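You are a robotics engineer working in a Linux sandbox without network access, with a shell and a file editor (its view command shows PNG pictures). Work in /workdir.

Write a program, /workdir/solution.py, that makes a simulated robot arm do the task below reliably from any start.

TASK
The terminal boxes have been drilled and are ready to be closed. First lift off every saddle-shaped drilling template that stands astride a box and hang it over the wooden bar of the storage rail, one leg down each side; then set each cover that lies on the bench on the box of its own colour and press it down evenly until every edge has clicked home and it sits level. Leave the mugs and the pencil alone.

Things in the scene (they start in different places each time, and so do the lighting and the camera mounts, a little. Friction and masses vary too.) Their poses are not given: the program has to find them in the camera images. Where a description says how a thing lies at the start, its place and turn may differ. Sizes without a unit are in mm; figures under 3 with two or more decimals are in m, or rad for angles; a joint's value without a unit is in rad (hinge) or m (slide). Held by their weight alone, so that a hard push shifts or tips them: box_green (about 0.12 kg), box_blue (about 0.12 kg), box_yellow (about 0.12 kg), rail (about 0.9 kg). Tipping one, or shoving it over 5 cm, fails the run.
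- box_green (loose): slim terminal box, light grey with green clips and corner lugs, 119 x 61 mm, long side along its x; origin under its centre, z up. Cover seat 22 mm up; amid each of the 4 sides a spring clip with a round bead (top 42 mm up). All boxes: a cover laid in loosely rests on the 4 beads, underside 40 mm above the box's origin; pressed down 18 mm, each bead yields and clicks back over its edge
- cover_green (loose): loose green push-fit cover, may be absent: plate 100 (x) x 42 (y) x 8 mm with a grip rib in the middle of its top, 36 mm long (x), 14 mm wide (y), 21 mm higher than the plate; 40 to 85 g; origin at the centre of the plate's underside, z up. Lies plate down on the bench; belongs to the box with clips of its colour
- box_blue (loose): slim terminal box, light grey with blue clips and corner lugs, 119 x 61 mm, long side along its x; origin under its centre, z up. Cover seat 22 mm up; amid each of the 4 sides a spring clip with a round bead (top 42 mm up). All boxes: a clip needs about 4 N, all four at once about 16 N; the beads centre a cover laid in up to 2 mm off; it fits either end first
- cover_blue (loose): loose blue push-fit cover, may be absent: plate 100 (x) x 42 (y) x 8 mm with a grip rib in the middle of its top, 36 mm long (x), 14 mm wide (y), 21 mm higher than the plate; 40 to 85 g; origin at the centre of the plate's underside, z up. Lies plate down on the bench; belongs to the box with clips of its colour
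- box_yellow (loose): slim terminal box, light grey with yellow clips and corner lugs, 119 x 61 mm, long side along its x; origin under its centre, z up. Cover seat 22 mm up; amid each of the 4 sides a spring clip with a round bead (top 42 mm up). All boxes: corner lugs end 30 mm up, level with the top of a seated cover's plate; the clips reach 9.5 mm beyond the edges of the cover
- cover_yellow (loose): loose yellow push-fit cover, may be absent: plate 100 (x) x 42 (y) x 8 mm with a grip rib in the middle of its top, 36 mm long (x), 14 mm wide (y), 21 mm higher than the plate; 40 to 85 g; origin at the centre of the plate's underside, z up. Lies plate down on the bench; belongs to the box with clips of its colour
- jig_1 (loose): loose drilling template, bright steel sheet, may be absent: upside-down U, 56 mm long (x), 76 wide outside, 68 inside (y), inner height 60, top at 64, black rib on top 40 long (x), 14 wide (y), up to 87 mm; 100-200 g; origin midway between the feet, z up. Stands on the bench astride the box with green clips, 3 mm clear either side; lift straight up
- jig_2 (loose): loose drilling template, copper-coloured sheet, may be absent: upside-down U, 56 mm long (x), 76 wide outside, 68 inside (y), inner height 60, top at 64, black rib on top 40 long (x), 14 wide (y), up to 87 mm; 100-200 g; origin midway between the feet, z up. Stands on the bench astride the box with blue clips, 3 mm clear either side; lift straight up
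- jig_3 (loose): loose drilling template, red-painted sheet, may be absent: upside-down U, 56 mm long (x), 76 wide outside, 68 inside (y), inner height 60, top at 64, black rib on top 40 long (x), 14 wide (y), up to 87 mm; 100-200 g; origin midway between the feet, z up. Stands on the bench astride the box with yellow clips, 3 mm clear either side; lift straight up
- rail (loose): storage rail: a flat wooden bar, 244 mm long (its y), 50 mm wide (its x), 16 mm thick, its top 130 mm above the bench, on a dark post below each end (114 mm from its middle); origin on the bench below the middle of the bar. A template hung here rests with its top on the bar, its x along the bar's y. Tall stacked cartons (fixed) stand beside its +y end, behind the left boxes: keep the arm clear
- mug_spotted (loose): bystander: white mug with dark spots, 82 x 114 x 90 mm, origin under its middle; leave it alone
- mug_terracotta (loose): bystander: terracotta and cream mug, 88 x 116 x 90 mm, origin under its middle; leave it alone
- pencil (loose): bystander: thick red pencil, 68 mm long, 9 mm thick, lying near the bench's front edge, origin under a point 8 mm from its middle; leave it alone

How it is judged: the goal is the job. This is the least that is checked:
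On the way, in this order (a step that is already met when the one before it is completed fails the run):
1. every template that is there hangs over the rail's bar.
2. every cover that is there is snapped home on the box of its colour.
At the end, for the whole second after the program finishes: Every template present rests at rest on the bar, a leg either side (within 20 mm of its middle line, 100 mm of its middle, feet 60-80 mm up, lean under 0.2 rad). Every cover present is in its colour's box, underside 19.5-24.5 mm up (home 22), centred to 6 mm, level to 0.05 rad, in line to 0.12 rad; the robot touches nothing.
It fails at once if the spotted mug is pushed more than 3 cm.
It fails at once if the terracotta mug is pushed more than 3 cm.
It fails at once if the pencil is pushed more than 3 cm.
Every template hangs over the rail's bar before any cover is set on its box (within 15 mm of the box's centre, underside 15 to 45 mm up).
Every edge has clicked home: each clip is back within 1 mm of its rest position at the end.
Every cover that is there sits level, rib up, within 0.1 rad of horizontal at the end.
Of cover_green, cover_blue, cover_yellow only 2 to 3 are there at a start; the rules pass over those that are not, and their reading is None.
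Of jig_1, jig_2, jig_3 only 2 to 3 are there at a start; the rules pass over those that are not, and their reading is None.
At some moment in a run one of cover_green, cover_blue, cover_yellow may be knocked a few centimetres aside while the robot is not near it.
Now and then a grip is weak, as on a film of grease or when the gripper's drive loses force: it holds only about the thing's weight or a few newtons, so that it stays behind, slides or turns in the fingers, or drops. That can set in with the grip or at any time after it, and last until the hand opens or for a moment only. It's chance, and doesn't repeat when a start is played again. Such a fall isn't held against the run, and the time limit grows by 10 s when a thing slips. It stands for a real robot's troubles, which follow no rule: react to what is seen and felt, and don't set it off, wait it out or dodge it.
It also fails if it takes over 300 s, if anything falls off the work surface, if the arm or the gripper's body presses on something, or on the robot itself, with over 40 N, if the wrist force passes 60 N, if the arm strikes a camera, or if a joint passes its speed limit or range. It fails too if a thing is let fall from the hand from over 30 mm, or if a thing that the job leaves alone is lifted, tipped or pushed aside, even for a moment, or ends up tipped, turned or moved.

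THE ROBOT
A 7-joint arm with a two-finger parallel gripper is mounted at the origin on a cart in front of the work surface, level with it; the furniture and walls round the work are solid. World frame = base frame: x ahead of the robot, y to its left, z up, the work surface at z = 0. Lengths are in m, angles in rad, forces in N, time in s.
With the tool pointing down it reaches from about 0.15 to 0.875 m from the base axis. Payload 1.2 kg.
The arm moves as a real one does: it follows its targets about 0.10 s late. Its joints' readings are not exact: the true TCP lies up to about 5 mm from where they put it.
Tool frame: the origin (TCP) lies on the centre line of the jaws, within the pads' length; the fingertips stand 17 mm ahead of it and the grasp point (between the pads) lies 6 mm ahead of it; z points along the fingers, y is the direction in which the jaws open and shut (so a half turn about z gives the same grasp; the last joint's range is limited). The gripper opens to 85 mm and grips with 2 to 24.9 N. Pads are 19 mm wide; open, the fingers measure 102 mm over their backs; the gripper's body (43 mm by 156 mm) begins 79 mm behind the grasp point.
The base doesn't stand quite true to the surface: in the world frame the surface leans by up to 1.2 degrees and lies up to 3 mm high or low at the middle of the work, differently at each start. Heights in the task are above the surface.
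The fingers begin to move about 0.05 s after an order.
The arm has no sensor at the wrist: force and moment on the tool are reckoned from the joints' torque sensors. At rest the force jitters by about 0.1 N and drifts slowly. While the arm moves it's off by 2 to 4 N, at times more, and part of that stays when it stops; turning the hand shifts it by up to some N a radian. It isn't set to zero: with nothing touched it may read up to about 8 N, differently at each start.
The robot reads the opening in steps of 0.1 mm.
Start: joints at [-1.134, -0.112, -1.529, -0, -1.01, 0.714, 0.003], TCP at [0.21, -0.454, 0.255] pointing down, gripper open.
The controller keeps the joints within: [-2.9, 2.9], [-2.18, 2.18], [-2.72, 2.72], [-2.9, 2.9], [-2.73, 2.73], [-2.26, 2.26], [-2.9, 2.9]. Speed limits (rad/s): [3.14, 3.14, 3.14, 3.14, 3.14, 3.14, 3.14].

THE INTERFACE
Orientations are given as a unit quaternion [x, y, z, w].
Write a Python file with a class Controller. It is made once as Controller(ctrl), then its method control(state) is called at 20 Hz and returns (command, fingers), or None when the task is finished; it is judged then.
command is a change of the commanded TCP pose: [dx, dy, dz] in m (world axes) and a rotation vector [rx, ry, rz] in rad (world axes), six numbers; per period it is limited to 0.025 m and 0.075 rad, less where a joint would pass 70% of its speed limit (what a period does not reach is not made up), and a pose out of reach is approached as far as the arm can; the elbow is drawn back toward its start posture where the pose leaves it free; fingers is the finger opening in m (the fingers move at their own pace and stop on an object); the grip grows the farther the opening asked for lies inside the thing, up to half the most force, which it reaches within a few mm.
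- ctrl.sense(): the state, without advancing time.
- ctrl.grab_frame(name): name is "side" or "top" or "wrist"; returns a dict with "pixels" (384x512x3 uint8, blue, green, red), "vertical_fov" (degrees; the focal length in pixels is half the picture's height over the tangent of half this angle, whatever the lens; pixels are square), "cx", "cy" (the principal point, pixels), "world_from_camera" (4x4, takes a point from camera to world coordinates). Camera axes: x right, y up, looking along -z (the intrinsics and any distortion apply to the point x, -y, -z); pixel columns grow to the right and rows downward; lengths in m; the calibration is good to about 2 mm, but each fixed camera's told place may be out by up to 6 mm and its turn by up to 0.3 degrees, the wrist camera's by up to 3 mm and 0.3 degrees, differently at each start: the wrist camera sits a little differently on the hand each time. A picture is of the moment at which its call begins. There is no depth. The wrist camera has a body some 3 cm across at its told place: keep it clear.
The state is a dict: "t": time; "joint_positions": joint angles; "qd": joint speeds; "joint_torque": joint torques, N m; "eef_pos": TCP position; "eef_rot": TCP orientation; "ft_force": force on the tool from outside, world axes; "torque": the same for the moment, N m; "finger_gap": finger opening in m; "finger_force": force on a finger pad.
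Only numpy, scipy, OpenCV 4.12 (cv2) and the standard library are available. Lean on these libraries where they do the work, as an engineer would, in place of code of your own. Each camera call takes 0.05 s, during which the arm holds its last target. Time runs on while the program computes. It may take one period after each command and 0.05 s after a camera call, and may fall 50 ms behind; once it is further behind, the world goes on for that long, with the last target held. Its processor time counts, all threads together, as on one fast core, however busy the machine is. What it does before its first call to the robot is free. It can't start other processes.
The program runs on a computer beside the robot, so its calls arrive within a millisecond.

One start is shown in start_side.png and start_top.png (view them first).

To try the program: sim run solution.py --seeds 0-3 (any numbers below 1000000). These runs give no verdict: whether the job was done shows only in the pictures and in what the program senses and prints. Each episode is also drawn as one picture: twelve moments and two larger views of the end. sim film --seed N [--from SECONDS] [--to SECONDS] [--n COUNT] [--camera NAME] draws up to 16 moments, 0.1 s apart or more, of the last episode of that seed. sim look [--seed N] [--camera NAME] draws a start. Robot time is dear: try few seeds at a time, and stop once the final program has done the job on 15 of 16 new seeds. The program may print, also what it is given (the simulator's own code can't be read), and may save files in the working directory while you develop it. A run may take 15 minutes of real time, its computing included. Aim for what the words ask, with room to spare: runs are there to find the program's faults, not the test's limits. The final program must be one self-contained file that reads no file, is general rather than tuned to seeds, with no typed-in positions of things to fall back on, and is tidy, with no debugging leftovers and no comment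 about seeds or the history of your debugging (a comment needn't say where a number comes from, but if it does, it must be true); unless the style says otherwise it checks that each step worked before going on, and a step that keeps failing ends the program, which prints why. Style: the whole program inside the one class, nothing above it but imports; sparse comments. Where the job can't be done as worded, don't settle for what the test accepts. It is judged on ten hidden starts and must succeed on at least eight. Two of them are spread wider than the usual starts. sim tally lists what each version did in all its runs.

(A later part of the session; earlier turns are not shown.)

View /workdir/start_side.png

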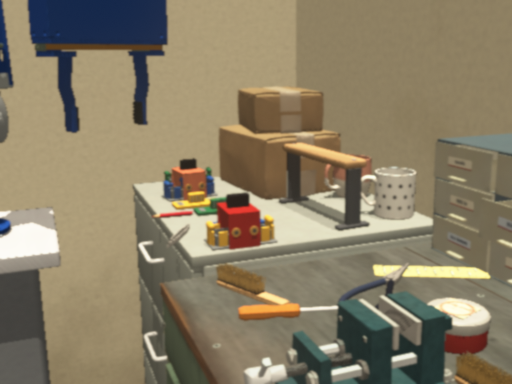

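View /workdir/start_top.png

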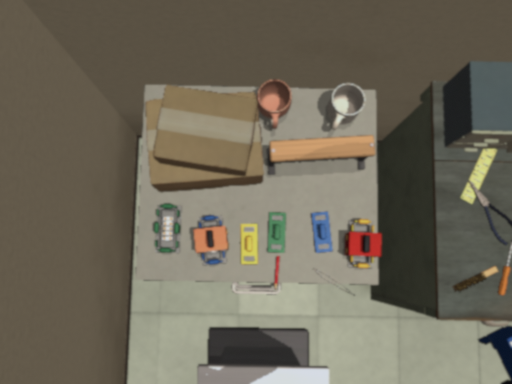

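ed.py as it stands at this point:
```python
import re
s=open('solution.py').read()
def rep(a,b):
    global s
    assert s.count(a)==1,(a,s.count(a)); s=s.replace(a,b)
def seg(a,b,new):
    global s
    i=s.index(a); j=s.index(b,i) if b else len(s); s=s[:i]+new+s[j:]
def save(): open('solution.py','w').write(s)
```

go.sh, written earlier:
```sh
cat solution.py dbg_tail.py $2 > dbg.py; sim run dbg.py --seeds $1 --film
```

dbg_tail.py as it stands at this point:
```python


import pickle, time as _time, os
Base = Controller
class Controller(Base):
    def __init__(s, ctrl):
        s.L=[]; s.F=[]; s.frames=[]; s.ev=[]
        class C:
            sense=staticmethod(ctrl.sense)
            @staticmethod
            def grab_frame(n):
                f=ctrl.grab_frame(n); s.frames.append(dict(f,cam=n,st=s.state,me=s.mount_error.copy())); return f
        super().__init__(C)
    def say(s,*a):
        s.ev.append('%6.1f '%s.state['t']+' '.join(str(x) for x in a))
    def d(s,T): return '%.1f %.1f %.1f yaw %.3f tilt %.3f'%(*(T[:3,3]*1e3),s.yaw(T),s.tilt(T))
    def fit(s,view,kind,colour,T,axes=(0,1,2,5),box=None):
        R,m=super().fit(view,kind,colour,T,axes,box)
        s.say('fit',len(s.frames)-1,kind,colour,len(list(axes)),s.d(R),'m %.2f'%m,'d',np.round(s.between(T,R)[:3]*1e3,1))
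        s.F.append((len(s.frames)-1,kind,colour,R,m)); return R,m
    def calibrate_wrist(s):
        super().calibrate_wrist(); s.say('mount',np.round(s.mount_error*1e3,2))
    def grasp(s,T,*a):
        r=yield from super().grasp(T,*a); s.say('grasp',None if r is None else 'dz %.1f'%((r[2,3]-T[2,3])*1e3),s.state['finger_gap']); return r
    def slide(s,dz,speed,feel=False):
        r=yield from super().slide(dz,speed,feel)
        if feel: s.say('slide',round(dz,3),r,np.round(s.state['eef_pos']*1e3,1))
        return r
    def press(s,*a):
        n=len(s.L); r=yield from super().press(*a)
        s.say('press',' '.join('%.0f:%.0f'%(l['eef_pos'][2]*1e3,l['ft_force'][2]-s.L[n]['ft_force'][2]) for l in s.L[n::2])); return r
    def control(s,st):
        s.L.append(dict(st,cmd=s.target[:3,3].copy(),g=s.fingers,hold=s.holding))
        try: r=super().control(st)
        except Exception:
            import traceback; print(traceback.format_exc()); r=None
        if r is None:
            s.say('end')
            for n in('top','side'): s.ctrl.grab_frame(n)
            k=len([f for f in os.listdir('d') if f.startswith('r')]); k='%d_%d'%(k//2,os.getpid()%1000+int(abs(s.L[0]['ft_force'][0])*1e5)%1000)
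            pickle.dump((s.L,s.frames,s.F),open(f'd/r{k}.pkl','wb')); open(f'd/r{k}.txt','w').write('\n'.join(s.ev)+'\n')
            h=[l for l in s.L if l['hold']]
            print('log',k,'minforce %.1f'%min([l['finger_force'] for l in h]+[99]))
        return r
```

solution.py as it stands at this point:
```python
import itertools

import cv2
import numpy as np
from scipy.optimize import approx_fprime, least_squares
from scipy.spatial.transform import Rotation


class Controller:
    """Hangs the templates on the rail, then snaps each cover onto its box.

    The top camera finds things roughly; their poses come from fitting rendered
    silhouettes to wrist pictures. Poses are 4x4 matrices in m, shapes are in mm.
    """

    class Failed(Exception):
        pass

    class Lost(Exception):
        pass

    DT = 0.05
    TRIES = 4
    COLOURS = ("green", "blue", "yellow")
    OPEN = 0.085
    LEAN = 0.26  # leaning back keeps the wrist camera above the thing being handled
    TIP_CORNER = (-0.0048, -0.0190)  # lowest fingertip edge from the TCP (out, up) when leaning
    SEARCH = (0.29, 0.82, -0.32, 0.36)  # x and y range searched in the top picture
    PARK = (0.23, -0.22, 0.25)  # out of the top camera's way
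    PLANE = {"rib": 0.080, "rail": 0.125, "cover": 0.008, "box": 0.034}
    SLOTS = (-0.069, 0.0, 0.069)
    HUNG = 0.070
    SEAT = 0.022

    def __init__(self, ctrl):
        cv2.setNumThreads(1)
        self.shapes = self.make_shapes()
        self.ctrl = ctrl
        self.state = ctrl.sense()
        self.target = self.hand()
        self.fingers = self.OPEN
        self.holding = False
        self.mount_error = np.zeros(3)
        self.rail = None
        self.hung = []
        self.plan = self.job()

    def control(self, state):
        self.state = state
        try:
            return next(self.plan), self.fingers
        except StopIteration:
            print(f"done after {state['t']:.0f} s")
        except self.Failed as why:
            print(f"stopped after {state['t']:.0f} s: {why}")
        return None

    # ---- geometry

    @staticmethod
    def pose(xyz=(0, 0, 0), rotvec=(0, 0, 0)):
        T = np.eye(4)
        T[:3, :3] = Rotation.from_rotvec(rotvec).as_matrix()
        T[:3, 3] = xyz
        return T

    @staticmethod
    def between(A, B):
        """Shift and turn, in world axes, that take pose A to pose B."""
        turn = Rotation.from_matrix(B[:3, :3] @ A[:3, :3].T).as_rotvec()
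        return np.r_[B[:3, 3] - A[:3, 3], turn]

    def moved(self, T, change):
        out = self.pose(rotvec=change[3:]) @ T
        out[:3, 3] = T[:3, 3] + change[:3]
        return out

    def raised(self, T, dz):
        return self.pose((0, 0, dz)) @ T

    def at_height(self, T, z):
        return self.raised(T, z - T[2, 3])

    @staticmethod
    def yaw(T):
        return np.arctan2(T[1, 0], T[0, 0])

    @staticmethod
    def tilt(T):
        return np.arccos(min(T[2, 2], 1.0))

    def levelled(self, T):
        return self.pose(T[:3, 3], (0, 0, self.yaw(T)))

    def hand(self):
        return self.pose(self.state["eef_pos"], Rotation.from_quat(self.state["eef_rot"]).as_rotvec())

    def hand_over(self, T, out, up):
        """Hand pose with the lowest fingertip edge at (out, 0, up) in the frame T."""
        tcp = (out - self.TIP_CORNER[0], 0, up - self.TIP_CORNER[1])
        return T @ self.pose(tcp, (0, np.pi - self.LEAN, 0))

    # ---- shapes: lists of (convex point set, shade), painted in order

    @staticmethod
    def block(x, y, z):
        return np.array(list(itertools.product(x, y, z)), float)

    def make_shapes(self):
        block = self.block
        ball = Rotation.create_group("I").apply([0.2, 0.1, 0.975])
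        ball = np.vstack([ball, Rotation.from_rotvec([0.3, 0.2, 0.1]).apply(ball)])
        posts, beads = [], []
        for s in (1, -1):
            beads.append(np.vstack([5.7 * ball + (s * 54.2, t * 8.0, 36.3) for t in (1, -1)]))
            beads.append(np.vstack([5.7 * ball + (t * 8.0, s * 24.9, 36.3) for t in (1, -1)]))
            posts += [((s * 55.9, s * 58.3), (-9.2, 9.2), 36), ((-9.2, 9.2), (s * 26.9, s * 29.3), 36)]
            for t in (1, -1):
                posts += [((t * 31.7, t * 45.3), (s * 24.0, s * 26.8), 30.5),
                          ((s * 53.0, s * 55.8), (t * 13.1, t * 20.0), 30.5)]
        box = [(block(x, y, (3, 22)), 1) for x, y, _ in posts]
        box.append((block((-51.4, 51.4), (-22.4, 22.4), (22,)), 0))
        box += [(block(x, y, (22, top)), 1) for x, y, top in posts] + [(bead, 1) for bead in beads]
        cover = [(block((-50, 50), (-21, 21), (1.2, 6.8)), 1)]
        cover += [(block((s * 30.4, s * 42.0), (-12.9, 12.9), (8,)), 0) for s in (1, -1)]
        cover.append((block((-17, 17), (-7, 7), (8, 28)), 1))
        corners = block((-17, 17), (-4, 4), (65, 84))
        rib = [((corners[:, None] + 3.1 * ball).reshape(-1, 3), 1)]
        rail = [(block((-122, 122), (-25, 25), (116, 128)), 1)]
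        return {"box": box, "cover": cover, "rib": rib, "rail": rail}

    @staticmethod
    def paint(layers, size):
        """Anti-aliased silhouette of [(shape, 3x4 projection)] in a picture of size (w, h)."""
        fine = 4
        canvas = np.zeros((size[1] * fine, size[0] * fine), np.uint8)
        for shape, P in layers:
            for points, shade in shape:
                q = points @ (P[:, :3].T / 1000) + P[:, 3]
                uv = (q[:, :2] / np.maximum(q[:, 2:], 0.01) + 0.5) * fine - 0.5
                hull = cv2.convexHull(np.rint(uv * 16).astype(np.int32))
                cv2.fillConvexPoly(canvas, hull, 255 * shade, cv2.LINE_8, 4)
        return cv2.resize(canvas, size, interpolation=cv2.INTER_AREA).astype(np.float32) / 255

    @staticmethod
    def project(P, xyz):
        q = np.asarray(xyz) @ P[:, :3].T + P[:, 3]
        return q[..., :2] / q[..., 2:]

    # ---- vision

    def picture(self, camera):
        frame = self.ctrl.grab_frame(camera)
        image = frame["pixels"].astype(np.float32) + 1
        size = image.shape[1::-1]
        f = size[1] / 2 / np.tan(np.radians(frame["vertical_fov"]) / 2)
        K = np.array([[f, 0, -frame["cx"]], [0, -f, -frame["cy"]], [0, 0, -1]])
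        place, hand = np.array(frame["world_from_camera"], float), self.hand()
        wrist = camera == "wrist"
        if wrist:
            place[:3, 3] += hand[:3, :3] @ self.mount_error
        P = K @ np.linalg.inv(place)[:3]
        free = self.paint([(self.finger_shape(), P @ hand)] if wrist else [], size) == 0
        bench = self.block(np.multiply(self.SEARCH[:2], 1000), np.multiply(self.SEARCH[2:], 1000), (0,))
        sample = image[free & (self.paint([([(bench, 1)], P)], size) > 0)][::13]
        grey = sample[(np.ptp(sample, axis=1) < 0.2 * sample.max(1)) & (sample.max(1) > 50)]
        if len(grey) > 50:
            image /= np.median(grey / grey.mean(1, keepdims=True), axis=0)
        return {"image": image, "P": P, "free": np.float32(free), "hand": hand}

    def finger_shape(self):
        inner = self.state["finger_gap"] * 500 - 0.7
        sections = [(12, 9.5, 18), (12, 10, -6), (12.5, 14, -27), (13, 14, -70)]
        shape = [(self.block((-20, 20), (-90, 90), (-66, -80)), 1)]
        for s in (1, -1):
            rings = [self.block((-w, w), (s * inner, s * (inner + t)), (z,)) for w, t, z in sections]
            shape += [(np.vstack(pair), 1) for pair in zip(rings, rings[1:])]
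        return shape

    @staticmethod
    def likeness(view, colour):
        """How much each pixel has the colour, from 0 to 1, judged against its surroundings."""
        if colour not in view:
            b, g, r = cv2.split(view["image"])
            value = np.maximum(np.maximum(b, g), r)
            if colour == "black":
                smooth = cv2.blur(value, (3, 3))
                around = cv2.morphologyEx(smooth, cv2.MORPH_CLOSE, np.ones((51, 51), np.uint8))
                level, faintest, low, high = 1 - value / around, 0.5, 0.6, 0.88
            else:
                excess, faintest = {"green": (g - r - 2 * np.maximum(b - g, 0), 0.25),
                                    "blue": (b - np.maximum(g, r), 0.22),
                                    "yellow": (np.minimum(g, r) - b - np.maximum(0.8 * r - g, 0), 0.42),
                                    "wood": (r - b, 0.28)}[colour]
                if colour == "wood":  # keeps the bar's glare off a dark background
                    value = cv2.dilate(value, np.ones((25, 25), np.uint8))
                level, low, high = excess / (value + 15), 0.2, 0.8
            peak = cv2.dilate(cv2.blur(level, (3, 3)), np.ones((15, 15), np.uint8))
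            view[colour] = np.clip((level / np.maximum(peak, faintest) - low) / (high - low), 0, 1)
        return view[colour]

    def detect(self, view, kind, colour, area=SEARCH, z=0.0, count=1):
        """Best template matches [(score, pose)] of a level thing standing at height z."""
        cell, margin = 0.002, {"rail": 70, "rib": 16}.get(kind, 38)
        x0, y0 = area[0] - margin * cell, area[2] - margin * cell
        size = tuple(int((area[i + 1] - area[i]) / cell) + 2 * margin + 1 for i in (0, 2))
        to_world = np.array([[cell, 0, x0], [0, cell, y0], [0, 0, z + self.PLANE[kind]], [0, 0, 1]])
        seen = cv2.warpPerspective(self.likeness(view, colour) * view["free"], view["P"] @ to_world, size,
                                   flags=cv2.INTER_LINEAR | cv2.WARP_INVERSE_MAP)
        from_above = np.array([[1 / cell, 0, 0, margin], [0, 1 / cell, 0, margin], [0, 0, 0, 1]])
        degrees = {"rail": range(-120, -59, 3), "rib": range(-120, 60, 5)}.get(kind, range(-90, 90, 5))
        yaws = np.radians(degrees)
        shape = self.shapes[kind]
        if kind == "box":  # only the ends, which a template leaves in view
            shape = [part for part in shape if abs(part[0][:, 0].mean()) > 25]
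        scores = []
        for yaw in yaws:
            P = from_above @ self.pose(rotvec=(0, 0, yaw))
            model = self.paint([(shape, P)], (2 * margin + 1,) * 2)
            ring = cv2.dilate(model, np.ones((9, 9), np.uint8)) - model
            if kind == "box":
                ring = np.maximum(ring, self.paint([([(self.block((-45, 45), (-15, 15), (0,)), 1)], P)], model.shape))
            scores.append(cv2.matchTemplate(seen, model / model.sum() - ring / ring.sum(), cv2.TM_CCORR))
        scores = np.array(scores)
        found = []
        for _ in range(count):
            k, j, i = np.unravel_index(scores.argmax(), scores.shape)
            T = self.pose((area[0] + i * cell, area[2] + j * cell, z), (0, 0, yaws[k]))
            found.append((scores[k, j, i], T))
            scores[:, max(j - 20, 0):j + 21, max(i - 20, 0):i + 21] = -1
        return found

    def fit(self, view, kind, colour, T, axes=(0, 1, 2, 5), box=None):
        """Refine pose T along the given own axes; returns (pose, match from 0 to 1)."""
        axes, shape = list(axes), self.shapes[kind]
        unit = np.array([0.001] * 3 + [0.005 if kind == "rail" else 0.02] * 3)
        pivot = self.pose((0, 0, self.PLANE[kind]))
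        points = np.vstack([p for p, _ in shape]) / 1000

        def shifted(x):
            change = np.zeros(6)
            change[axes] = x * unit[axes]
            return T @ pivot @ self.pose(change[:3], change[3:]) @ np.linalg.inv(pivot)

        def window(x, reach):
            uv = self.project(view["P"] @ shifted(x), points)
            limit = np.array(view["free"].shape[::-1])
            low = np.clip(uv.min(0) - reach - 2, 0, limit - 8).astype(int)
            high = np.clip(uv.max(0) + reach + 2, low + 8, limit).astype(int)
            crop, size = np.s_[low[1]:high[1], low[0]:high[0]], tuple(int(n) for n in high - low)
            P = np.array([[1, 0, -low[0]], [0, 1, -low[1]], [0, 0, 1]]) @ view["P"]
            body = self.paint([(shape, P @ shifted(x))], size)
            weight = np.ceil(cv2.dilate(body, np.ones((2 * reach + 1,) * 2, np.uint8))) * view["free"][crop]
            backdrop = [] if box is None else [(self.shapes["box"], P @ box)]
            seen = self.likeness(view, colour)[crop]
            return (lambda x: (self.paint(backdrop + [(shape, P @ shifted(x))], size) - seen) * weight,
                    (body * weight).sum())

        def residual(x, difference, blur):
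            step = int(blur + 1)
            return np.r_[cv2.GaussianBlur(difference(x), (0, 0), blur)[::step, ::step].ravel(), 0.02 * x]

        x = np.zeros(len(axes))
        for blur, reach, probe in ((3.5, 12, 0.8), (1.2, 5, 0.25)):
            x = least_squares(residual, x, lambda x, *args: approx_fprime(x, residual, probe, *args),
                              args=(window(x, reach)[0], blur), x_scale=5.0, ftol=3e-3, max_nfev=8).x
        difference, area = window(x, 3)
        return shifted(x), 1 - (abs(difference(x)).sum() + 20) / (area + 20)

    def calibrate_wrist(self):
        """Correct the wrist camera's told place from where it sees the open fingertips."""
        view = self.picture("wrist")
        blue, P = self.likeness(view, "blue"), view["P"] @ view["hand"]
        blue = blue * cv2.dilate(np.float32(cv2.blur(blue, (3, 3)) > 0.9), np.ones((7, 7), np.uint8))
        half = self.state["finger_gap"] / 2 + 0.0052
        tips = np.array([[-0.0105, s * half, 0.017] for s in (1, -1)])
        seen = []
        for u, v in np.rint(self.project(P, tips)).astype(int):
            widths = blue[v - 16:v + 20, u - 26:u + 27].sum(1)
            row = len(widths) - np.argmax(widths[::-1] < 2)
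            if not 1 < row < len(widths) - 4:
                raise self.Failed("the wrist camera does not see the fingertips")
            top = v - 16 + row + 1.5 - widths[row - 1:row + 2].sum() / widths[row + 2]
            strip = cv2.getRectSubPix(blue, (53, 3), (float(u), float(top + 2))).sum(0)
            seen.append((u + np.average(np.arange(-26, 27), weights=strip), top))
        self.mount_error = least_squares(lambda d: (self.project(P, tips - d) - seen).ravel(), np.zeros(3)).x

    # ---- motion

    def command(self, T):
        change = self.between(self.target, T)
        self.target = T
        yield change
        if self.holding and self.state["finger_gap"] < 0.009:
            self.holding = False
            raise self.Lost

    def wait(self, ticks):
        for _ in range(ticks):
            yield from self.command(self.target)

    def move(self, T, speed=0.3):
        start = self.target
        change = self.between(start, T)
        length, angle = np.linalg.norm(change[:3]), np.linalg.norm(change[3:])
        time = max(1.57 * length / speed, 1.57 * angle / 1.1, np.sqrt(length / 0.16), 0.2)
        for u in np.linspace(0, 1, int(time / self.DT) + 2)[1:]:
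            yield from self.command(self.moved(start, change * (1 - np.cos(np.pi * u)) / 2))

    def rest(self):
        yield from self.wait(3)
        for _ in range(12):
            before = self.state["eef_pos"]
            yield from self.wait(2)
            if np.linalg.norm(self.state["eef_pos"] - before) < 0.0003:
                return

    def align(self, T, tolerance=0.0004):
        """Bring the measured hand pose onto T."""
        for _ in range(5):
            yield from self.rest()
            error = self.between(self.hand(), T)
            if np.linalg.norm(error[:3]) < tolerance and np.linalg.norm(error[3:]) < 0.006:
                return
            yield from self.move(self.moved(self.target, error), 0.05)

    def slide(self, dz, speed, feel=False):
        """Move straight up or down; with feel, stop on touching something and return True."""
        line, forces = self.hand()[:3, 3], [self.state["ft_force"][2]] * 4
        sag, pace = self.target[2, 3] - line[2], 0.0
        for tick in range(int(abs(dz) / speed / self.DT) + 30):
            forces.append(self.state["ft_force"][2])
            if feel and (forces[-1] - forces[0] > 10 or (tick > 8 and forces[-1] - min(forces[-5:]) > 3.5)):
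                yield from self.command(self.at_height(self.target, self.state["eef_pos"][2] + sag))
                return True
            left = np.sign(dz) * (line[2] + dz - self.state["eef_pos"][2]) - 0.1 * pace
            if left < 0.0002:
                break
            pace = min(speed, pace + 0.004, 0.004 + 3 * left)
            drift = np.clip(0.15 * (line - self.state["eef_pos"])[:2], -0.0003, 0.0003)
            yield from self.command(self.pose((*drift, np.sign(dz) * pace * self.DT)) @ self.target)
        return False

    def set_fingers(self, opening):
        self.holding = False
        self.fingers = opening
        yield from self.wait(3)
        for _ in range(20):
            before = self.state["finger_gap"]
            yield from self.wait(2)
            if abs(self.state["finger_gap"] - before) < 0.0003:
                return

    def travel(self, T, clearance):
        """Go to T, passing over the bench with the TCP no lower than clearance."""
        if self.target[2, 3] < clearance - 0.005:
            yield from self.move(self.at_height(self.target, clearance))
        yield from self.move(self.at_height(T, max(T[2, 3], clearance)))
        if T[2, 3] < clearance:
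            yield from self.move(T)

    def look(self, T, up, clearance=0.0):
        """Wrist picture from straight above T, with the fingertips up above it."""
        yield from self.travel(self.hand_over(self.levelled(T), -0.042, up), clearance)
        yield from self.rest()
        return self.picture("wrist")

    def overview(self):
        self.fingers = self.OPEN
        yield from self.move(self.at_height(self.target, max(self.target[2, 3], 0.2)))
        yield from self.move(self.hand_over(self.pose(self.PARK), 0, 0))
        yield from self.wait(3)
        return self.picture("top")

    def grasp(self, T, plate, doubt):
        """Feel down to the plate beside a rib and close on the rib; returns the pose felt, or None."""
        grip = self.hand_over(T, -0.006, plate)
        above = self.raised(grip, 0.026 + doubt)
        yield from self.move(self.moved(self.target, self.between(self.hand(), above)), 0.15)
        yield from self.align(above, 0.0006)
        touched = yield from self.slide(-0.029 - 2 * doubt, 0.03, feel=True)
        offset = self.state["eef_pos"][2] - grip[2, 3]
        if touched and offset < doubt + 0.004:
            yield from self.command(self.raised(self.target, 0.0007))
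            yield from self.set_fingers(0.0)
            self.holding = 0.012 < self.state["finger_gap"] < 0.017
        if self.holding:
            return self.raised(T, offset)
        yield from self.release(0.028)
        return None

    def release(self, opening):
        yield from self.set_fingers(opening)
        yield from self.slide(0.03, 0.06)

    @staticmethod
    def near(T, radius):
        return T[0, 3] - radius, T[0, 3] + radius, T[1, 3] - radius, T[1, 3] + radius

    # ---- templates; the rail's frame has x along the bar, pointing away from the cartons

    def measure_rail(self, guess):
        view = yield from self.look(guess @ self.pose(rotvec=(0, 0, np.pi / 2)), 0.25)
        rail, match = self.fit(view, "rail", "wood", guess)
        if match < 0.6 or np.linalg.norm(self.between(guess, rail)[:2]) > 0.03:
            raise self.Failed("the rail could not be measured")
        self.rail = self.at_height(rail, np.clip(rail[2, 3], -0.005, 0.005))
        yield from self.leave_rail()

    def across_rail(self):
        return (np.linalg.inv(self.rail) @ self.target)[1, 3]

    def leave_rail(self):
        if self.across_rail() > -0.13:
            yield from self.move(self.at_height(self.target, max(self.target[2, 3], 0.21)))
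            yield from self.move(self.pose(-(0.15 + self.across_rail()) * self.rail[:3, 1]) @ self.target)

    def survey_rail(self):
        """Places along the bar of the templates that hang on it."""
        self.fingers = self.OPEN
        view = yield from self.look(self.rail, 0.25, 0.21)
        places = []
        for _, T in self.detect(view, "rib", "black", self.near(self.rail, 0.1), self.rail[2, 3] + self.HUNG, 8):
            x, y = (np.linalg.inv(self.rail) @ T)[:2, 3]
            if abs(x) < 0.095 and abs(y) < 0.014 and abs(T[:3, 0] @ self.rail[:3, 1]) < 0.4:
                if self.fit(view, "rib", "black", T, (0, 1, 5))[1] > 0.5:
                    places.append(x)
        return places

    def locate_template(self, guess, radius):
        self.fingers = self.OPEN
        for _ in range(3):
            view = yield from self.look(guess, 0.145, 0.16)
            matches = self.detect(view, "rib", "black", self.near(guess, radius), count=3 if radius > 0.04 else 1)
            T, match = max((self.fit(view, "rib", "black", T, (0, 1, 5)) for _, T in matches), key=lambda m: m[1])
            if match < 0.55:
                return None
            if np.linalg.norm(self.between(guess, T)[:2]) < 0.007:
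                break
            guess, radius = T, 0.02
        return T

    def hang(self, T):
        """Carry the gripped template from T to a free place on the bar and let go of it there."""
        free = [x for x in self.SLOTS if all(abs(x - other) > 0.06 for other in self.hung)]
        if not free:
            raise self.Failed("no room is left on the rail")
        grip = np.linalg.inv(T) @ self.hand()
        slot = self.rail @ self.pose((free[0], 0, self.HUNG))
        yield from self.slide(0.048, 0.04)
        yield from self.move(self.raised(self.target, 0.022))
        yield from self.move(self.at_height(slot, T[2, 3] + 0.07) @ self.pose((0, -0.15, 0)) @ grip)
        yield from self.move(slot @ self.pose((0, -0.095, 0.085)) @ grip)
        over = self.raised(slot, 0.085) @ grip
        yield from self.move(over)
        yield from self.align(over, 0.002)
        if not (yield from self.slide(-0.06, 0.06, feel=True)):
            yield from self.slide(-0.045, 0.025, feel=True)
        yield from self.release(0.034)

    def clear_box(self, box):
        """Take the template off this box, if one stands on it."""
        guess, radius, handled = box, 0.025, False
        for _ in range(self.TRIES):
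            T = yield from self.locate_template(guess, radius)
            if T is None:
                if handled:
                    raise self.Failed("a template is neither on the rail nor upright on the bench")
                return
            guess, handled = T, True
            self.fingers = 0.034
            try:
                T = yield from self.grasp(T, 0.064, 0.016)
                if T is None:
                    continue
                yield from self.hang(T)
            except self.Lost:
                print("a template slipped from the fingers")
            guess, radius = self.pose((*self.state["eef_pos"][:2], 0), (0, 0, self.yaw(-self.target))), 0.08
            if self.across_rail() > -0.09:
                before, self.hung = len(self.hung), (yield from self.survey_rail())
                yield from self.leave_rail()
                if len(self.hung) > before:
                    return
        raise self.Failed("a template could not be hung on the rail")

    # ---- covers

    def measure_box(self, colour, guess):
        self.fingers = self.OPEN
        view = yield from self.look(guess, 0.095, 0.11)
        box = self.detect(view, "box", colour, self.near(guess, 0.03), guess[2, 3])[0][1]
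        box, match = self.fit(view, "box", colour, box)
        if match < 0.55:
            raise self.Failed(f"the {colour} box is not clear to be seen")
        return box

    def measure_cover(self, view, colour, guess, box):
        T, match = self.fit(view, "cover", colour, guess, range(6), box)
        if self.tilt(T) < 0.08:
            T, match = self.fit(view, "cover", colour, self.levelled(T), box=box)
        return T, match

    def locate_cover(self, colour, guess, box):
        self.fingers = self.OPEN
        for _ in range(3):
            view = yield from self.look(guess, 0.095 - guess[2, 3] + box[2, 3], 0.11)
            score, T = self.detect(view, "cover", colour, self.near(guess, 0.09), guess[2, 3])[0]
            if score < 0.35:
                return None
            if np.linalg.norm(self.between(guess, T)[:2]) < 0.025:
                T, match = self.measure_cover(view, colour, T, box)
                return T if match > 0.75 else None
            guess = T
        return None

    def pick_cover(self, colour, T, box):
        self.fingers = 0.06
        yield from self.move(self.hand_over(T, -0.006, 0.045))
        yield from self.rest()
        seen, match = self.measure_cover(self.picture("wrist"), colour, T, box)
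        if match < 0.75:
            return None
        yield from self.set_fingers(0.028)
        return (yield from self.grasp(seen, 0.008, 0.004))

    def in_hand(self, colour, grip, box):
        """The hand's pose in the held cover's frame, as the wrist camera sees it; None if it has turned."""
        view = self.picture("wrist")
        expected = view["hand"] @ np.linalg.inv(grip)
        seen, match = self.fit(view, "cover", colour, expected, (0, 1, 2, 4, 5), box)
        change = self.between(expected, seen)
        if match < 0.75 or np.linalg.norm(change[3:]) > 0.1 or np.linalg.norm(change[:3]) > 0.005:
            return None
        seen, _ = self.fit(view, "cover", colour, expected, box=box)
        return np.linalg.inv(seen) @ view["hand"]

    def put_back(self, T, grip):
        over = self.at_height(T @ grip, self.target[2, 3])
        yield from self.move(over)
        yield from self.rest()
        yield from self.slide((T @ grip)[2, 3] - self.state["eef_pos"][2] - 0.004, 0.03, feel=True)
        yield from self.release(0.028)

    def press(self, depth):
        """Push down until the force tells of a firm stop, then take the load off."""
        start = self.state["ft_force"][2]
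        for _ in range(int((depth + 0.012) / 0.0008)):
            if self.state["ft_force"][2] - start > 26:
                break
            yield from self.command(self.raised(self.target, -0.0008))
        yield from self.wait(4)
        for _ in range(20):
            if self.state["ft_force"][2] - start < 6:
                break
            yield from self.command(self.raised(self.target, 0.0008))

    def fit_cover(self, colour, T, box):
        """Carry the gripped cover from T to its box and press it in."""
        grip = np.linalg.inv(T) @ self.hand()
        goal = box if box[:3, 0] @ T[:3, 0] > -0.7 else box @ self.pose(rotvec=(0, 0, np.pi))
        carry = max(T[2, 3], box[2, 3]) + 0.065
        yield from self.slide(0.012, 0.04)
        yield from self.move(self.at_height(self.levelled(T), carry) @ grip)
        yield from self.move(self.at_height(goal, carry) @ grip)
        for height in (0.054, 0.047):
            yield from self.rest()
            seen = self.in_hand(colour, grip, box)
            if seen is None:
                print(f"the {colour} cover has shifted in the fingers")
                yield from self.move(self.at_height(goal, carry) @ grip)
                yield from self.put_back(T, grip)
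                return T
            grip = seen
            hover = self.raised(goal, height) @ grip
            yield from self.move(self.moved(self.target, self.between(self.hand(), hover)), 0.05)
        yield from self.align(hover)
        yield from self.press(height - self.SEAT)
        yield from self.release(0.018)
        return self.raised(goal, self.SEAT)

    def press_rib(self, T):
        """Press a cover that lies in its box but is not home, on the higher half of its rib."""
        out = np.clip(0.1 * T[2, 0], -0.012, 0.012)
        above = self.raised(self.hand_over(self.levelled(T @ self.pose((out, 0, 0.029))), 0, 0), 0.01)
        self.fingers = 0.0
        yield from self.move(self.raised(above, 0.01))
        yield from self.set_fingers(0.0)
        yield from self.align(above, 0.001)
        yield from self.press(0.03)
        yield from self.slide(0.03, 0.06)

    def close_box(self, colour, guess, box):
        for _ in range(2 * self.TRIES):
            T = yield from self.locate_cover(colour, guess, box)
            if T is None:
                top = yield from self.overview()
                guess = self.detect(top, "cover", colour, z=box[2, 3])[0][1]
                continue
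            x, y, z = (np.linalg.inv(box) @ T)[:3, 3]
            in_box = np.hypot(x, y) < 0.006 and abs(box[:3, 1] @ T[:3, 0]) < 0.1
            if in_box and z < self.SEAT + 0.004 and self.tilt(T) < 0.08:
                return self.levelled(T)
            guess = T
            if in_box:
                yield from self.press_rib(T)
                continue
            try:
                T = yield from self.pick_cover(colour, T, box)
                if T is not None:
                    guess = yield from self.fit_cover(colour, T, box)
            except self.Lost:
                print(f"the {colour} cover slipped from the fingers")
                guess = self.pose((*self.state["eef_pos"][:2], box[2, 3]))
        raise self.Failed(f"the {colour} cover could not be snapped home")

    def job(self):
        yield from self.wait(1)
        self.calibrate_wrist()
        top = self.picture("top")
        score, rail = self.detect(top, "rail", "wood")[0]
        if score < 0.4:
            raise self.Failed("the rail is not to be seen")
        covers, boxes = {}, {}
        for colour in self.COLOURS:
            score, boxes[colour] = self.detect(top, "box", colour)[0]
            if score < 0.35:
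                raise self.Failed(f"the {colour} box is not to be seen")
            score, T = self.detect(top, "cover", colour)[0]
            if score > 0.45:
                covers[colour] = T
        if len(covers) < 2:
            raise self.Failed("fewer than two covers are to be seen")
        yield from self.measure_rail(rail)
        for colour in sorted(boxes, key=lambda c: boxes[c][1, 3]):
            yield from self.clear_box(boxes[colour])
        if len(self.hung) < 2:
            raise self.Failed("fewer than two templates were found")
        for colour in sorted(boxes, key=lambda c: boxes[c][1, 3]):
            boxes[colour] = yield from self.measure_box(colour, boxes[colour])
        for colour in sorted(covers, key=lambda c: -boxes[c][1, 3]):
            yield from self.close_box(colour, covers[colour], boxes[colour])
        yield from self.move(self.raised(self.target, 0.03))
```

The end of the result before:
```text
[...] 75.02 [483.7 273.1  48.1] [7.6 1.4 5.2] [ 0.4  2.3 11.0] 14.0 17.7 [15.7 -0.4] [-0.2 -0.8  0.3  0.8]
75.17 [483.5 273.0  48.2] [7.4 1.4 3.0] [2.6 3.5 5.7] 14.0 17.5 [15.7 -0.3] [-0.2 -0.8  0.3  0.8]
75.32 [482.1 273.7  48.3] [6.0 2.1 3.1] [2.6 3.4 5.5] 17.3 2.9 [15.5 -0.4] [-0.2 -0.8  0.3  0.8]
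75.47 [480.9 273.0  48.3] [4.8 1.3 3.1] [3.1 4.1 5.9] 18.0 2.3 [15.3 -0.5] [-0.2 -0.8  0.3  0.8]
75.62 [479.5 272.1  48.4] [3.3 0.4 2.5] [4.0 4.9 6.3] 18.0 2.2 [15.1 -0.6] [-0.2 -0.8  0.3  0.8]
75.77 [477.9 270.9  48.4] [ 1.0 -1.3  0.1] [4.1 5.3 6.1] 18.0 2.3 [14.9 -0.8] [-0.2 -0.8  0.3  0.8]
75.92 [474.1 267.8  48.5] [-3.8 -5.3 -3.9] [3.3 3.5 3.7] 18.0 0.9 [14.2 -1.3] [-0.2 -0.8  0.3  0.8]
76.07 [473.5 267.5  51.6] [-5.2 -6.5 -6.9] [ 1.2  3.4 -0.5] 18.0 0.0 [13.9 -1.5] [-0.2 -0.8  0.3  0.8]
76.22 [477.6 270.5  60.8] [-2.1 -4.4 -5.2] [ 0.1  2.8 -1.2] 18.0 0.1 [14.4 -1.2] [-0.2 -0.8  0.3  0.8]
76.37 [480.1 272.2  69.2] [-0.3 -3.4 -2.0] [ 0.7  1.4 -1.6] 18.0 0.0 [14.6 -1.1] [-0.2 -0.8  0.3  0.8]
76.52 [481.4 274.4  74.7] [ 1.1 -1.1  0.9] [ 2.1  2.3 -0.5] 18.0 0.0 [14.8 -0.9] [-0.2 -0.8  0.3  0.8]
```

```bash
cd /workdir; cat > e3.py <<'E'
from ed import *
seg("            beads.append(np.vstack([5.7","        box += [",'''            beads.append(np.vstack([5.6 * ball + (s * 53.5, t * 7.9, 36.4) for t in (1, -1)]))
            beads.append(np.vstack([5.6 * ball + (t * 7.9, s * 24.5, 36.4) for t in (1, -1)]))
            posts += [((s * 55.1, s * 57.5), (-9, 9), 36), ((-9, 9), (s * 26.5, s * 28.9), 36)]
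            for t in (1, -1):
                posts += [((t * 31.3, t * 44.7), (s * 23.7, s * 26.4), 30.5),
                          ((s * 52.3, s * 55.0), (t * 12.9, t * 19.7), 30.5)]
        box = [(block(x, y, (3, 22)), 1) for x, y, _ in posts]
        box.append((block((-50.7, 50.7), (-22.1, 22.1), (22,)), 0))
''')
rep('''axes=(0, 1, 2, 5), box=None):
        """Refine pose T along the given own axes; returns (pose, match from 0 to 1)."""''','''axes=(0, 1, 2, 5), **others):
        """Refine pose T along its given axes, with others held still; returns (pose, match up to 1)."""''')
seg("            backdrop = [] if box","        def residual",'''            seen = self.likeness(view, colour)[crop]

            def difference(x):
                scene = {**others, kind: shifted(x)}
                layers = [(self.shapes[k], P @ scene[k]) for k in self.shapes if k in scene]
                return (self.paint(layers, size) - seen) * weight

            return difference, (body * weight).sum()

''')
seg("    def slide(","    def set_fingers",'''    def step(self, line, dz):
        """One period of vertical motion, steering against the sideways drift that joint friction causes."""
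        drift = np.clip(0.25 * (line - self.state["eef_pos"])[:2], -0.0008, 0.0008)
        yield from self.command(self.pose((*drift, dz)) @ self.target)

    def slide(self, dz, speed, feel=False):
        """Move straight up or down; with feel, stop on touching something and return True."""
        line, forces = self.hand()[:3, 3], [self.state["ft_force"][2]] * 4
        sag, pace = self.target[2, 3] - line[2], 0.0
        for tick in range(int(abs(dz) / speed / self.DT) + 45):
            forces.append(self.state["ft_force"][2])
            if feel and (forces[-1] - forces[0] > 10 or (tick > 8 and forces[-1] - min(forces[-5:]) > 3.5)):
                yield from self.command(self.at_height(self.target, self.state["eef_pos"][2] + sag + 0.0015))
                return True
            done = np.sign(dz) * (self.state["eef_pos"][2] - line[2])
            left = abs(dz) - done - 0.1 * pace
            if left < 0.0005:
                break
            pace = min(speed, pace + 0.005, 0.008 + 4 * left, 0.012 if dz > 0 and done < 0.001 else speed)
            yield from self.step(line, np.sign(dz) * pace * self.DT)
        return False

''')
rep("            yield from self.command(self.raised(self.target, 0.0007))\n","")
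rep('''        rail, match = self.fit(view, "rail", "wood", guess)''','''        by_cartons = [(self.block((-170, -85), (-60, 60), (120,)), 1)]
        view["free"] *= self.paint([(by_cartons, view["P"] @ guess)], view["free"].shape[::-1]) == 0
        rail, match = self.fit(view, "rail", "wood", guess)''')
rep("np.clip(rail[2, 3], -0.005, 0.005)","np.clip(rail[2, 3], -0.01, 0.01)")
rep("        yield from self.release(0.034)\n\n    def clear_box","        yield from self.release(0.026)\n\n    def clear_box")
seg("    def measure_cover","    def pick_cover",'''    def measure_cover(self, view, colour, T, box):
        """Returns (cover pose, box pose, match); a cover on its box is fitted together with it."""
        for _ in range(2 if np.linalg.norm(self.between(box, T)[:2]) < 0.02 else 0):
            box = self.fit(view, "box", colour, box, (0, 1, 5), cover=T)[0]
            T = self.fit(view, "cover", colour, T, box=box)[0]
        T, match = self.fit(view, "cover", colour, T, range(6), box=box)
        if self.tilt(T) < 0.08:
            T, match = self.fit(view, "cover", colour, self.levelled(T), box=box)
        return T, box, match

    def locate_cover(self, colour, guess, box):
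        self.fingers = self.OPEN
        for _ in range(3):
            view = yield from self.look(self.at_height(guess, box[2, 3]), 0.095, 0.11)
            score, T = self.detect(view, "cover", colour, self.near(guess, 0.09), guess[2, 3])[0]
            if score < 0.35:
                break
            if np.linalg.norm(self.between(guess, T)[:2]) < 0.025:
                T, box, match = self.measure_cover(view, colour, T, box)
                return (T if match > 0.75 else None), box
            guess = T
        return None, box

''')
rep("seen, match = self.measure_cover(self.pic","seen, _, match = self.measure_cover(self.pic")
rep("(0, 1, 2, 4, 5), box)","(0, 1, 2, 4, 5), box=box)")
rep("            T = yield from self.locate_cover","            T, box = yield from self.locate_cover")
seg("    def press(","    def fit_cover",'''    def press(self, depth):
        """Push down through the clips to a firm stop about depth below, then take the load off."""
        line, start = self.hand()[:3, 3], self.state["ft_force"][2]
        for _ in range(int((depth + 0.018) / 0.0008)):
            deep = line[2] - self.state["eef_pos"][2] > depth - 0.005
            if self.state["ft_force"][2] - start > (17 if deep else 30):
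                break
            yield from self.step(line, -0.0008)
        yield from self.wait(3)
        for _ in range(25):
            if self.state["ft_force"][2] - start < 5:
                break
            yield from self.step(line, 0.0008)

''')
rep("yield from self.release(0.018)","yield from self.release(0.019)")
rep("yield from self.press(0.03)","yield from self.press(T[2, 3] + 0.01 - box[2, 3] - self.SEAT)")
rep("def press_rib(self, T)","def press_rib(self, T, box)")
rep("self.press_rib(T)","self.press_rib(T, box)")
rep("in_box = np.hypot(x, y) < 0.006","in_box = np.hypot(x, y) < 0.0055")
rep("z < self.SEAT + 0.004 and","z < self.SEAT + 0.005 and")
save()
E
python3 e3.py; sed -i 's/axes=(0,1,2,5),box=None):/axes=(0,1,2,5),**o):/; s/colour,T,axes,box)/colour,T,axes,**o)/' dbg_tail.py
cat >> dbg_tail.py <<'E'
    def move(s,T,speed=0.3):
        yield from super().move(T,speed)
        if s.holding and T[2,3]>.13 and os.path.exists('extra'): s.picture('wrist')
E
touch extra; sh go.sh 1-3; cat d/r1_*.txt
```

```text
seed 1: ran (114.04 s, 1.54 s of it while the program computed)
  peaks (forces smoothed over 0.04 s; joint_speed as a share of its limit): {'wrist_N': 20.08, 'joint_speed': 0.53}
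  printed:
    done after 113 s
    log 2_1202 minforce 12.4
seed 2: ran (114.0 s, 1.3 s of it while the program computed)
  peaks (forces smoothed over 0.04 s; joint_speed as a share of its limit): {'wrist_N': 21.72, 'joint_speed': 0.55}
  printed:
    done after 113 s
    log 1_1028 minforce 12.4
seed 3: ran (129.97 s, 1.23 s of it while the program computed)
  peaks (forces smoothed over 0.04 s; joint_speed as a share of its limit): {'wrist_N': 33.21, 'joint_speed': 0.5}
  printed:
    done after 129 s
    log 3_822 minforce 8.2
seed 1 drawn, picture: /workdir/pics/film_6_1.png
seed 2 drawn, picture: /workdir/pics/film_6_2.png
seed 3 drawn, picture: /workdir/pics/film_6_3.png
3 run
   0.1 mount [-2.33 -0.18  2.24]
   3.6 fit 2 rail wood 4 678.8 -128.5 -14.6 yaw -1.535 tilt 0.000 m 0.99 d [ -3.2   1.5 -14.6]
   6.5 fit 3 rib black 3 444.7 -225.7 0.0 yaw -0.106 tilt 0.000 m 0.78 d [-0.3 -0.7  0. ]
  11.9 slide -0.061 True [ 443.4 -225.7   76.9]
  12.2 grasp dz -6.1 0.013965
  20.5 slide -0.06 False [675.1 -55.2 169.4]
  21.5 slide -0.045 True [675.2 -55.2 149.8]
  24.9 fit 9 rib black 3 671.3 -56.3 60.0 yaw -1.563 tilt 0.000 m 0.79 d [0.5 0.2 0. ]
  28.6 fit 10 rib black 3 418.4 145.1 0.0 yaw -0.126 tilt 0.000 m 0.43 d [1.4 0.1 0. ]
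  29.9 fit 11 rib black 3 460.9 253.3 0.0 yaw 0.062 tilt 0.000 m 0.81 d [-0.1  0.3  0. ]
  35.4 slide -0.061 True [461.  253.8  83.3]
  35.8 grasp dz 0.3 0.013965
  44.3 slide -0.06 False [ 676.2 -128.2  169.9]
  45.4 slide -0.045 True [ 676.6 -128.3  148.9]
  48.3 fit 17 rib black 3 674.9 -130.4 60.0 yaw -1.557 tilt 0.000 m 0.87 d [0.1 0.1 0. ]
  48.3 fit 17 rib black 3 671.1 -56.5 60.0 yaw -1.545 tilt 0.000 m 0.77 d [ 0.3 -0.   0. ]
  52.7 fit 18 box blue 4 446.1 -226.6 -8.9 yaw -0.123 tilt 0.000 m 0.89 d [ 0.1  1.4 -8.9]
  55.1 fit 19 box green 4 425.4 132.0 -4.4 yaw -0.117 tilt 0.000 m 0.93 d [-0.6 -0.  -4.4]
  56.3 fit 20 box yellow 4 460.0 251.6 -2.5 yaw 0.061 tilt 0.000 m 0.92 d [-0.  -0.4 -2.5]
  58.1 fit 21 cover yellow 6 452.6 44.5 -6.0 yaw -0.093 tilt 0.048 m 0.97 d [ 0.6  0.5 -6. ]
  58.1 fit 21 cover yellow 4 452.6 44.3 -6.1 yaw -0.092 tilt 0.000 m 0.97 d [-0.  -0.2 -0. ]
  59.1 fit 22 cover yellow 6 452.4 44.8 -5.5 yaw -0.092 tilt 0.023 m 0.97 d [-0.1  0.5  0.5]
  59.1 fit 22 cover yellow 4 452.4 44.7 -5.7 yaw -0.092 tilt 0.000 m 0.97 d [-0.  -0.1 -0.2]
  61.6 slide -0.037 True [453.4  44.2  24.4]
  61.9 grasp dz 3.1 0.013965
  64.7 fit 23 cover yellow 5 458.8 246.7 62.7 yaw 0.055 tilt 0.015 m 0.98 d [ 0.8 -2.4 -2.2]
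  64.7 fit 23 cover yellow 4 458.8 246.8 62.3 yaw 0.052 tilt 0.008 m 0.98 d [ 0.8 -2.3 -2.5]
  65.5 fit 24 cover yellow 5 460.7 251.3 52.0 yaw 0.059 tilt 0.017 m 0.98 d [ 0.1 -0.   0.6]
  65.5 fit 24 cover yellow 4 460.6 251.3 51.4 yaw 0.059 tilt 0.001 m 0.98 d [-0.  0. -0.]
  71.2 press 75:0 75:1 74:1 73:1 70:0 68:1 67:6 67:10 67:12 66:14 65:12 60:4 57:5 54:3 51:0 50:8 50:11 49:13 49:15 49:14 49:18 49:19 49:15 49:10 49:7 49:5 49:5
  74.1 fit 25 box yellow 3 454.1 250.9 -2.5 yaw 0.056 tilt 0.000 m 0.86 d [-5.9 -0.7  0. ]
  74.1 fit 25 cover yellow 4 453.3 250.3 20.1 yaw 0.048 tilt 0.000 m 0.96 d [1.3 0.8 0.6]
  74.1 fit 25 box yellow 3 454.3 250.9 -2.5 yaw 0.062 tilt 0.000 m 0.92 d [0.2 0.  0. ]
  74.1 fit 25 cover yellow 4 453.3 250.4 20.3 yaw 0.051 tilt 0.000 m 0.96 d [0.  0.  0.2]
  74.1 fit 25 cover yellow 6 453.3 250.4 20.6 yaw 0.049 tilt 0.035 m 0.96 d [0.  0.1 0.3]
  74.1 fit 25 cover yellow 4 453.3 250.4 20.2 yaw 0.051 tilt 0.000 m 0.96 d [-0.  -0.  -0.3]
  76.3 fit 26 cover green 6 491.8 -40.8 -8.2 yaw -0.274 tilt 0.082 m 0.95 d [-0.2  1.2 -8.2]
  77.4 fit 27 cover green 6 491.5 -40.1 -8.2 yaw -0.272 tilt 0.053 m 0.95 d [-0.3  0.7 -0. ]
  77.4 fit 27 cover green 4 491.6 -40.4 -7.1 yaw -0.273 tilt 0.000 m 0.95 d [ 0.1 -0.3  1.1]
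  82.0 slide -0.037 True [491.5 -40.5  23.3]
  82.3 grasp dz 3.4 0.013965
  85.2 fit 28 cover green 5 423.3 127.3 61.5 yaw -0.122 tilt 0.002 m 0.97 d [-0.6 -2.5 -2.5]
  85.2 fit 28 cover green 4 423.4 127.3 61.7 yaw -0.124 tilt 0.009 m 0.97 d [-0.5 -2.4 -2.4]
  86.0 fit 29 cover green 5 425.4 131.0 49.1 yaw -0.119 tilt 0.001 m 0.97 d [-0. -0. -0.]
  86.0 fit 29 cover green 4 425.4 131.0 49.1 yaw -0.120 tilt 0.001 m 0.97 d [-0. -0. -0.]
  88.8 press 72:0 72:-0 70:-0 68:0 67:1 66:4 66:8 65:11 65:13 64:12 61:7 59:5 55:3 54:7 53:8 50:7 48:9 47:14 47:19 47:19 47:18 47:11 47:5
  92.1 fit 30 box green 3 423.9 130.4 -4.4 yaw -0.119 tilt 0.000 m 0.91 d [-1.5 -1.6  0. ]
  92.1 fit 30 cover green 4 423.0 132.0 18.4 yaw -0.116 tilt 0.000 m 0.95 d [-0.4  0.1  0.9]
  92.1 fit 30 box green 3 423.9 130.4 -4.4 yaw -0.121 tilt 0.000 m 0.93 d [-0.  0.  0.]
  92.1 fit 30 cover green 4 422.9 132.0 18.3 yaw -0.116 tilt 0.000 m 0.95 d [-0.   0.  -0.1]
  92.1 fit 30 cover green 6 422.9 132.1 18.1 yaw -0.118 tilt 0.022 m 0.95 d [ 0.   0.  -0.3]
  92.1 fit 30 cover green 4 422.9 132.0 18.3 yaw -0.116 tilt 0.000 m 0.95 d [ 0.  -0.   0.2]
  94.9 fit 31 cover blue 6 514.9 -129.1 -8.1 yaw -0.184 tilt 0.059 m 0.98 d [-1.1  0.9 -8.1]
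  94.9 fit 31 cover blue 4 514.8 -129.4 -8.2 yaw -0.184 tilt 0.000 m 0.98 d [-0.1 -0.3 -0. ]
  96.1 fit 32 cover blue 6 514.7 -128.9 -7.8 yaw -0.185 tilt 0.018 m 0.98 d [-0.1  0.5  0.3]
  96.1 fit 32 cover blue 4 514.7 -129.0 -7.8 yaw -0.185 tilt 0.000 m 0.98 d [-0.  -0.1  0. ]
 100.8 slide -0.037 True [ 515.7 -129.7   22.2]
 101.2 grasp dz 3.0 0.013965
 104.4 fit 33 cover blue 5 443.7 -230.8 60.6 yaw -0.129 tilt 0.014 m 0.98 d [-0.7 -1.2 -1.9]
 104.4 fit 33 cover blue 4 443.7 -230.8 60.4 yaw -0.129 tilt 0.008 m 0.98 d [-0.7 -1.2 -2.1]
 105.2 fit 34 cover blue 5 446.4 -226.4 45.5 yaw -0.123 tilt 0.015 m 0.98 d [ 0.1 -0.1  0.5]
 105.2 fit 34 cover blue 4 446.3 -226.3 45.0 yaw -0.124 tilt 0.002 m 0.98 d [-0. -0. -0.]
 108.3 press 67:0 67:0 65:0 63:-0 62:-0 61:3 61:6 60:9 60:11 59:12 57:8 54:5 50:5 49:7 48:7 45:4 43:6 42:15 42:16 42:20 42:20 42:20 42:14 42:6
 111.9 fit 35 box blue 3 445.2 -226.9 -8.9 yaw -0.110 tilt 0.000 m 0.86 d [-0.9 -0.4  0. ]
 111.9 fit 35 cover blue 4 446.3 -226.8 13.9 yaw -0.121 tilt 0.000 m 0.96 d [ 0.1 -0.3  0.9]
 111.9 fit 35 box blue 3 445.2 -227.0 -8.9 yaw -0.116 tilt 0.000 m 0.91 d [-0. -0.  0.]
 111.9 fit 35 cover blue 4 446.3 -226.8 13.9 yaw -0.122 tilt 0.000 m 0.96 d [-0. -0. -0.]
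 111.9 fit 35 cover blue 6 446.3 -226.8 13.9 yaw -0.122 tilt 0.000 m 0.96 d [0. 0. 0.]
 111.9 fit 35 cover blue 4 446.3 -226.8 13.9 yaw -0.122 tilt 0.000 m 0.96 d [0. 0. 0.]
 112.6 end
```

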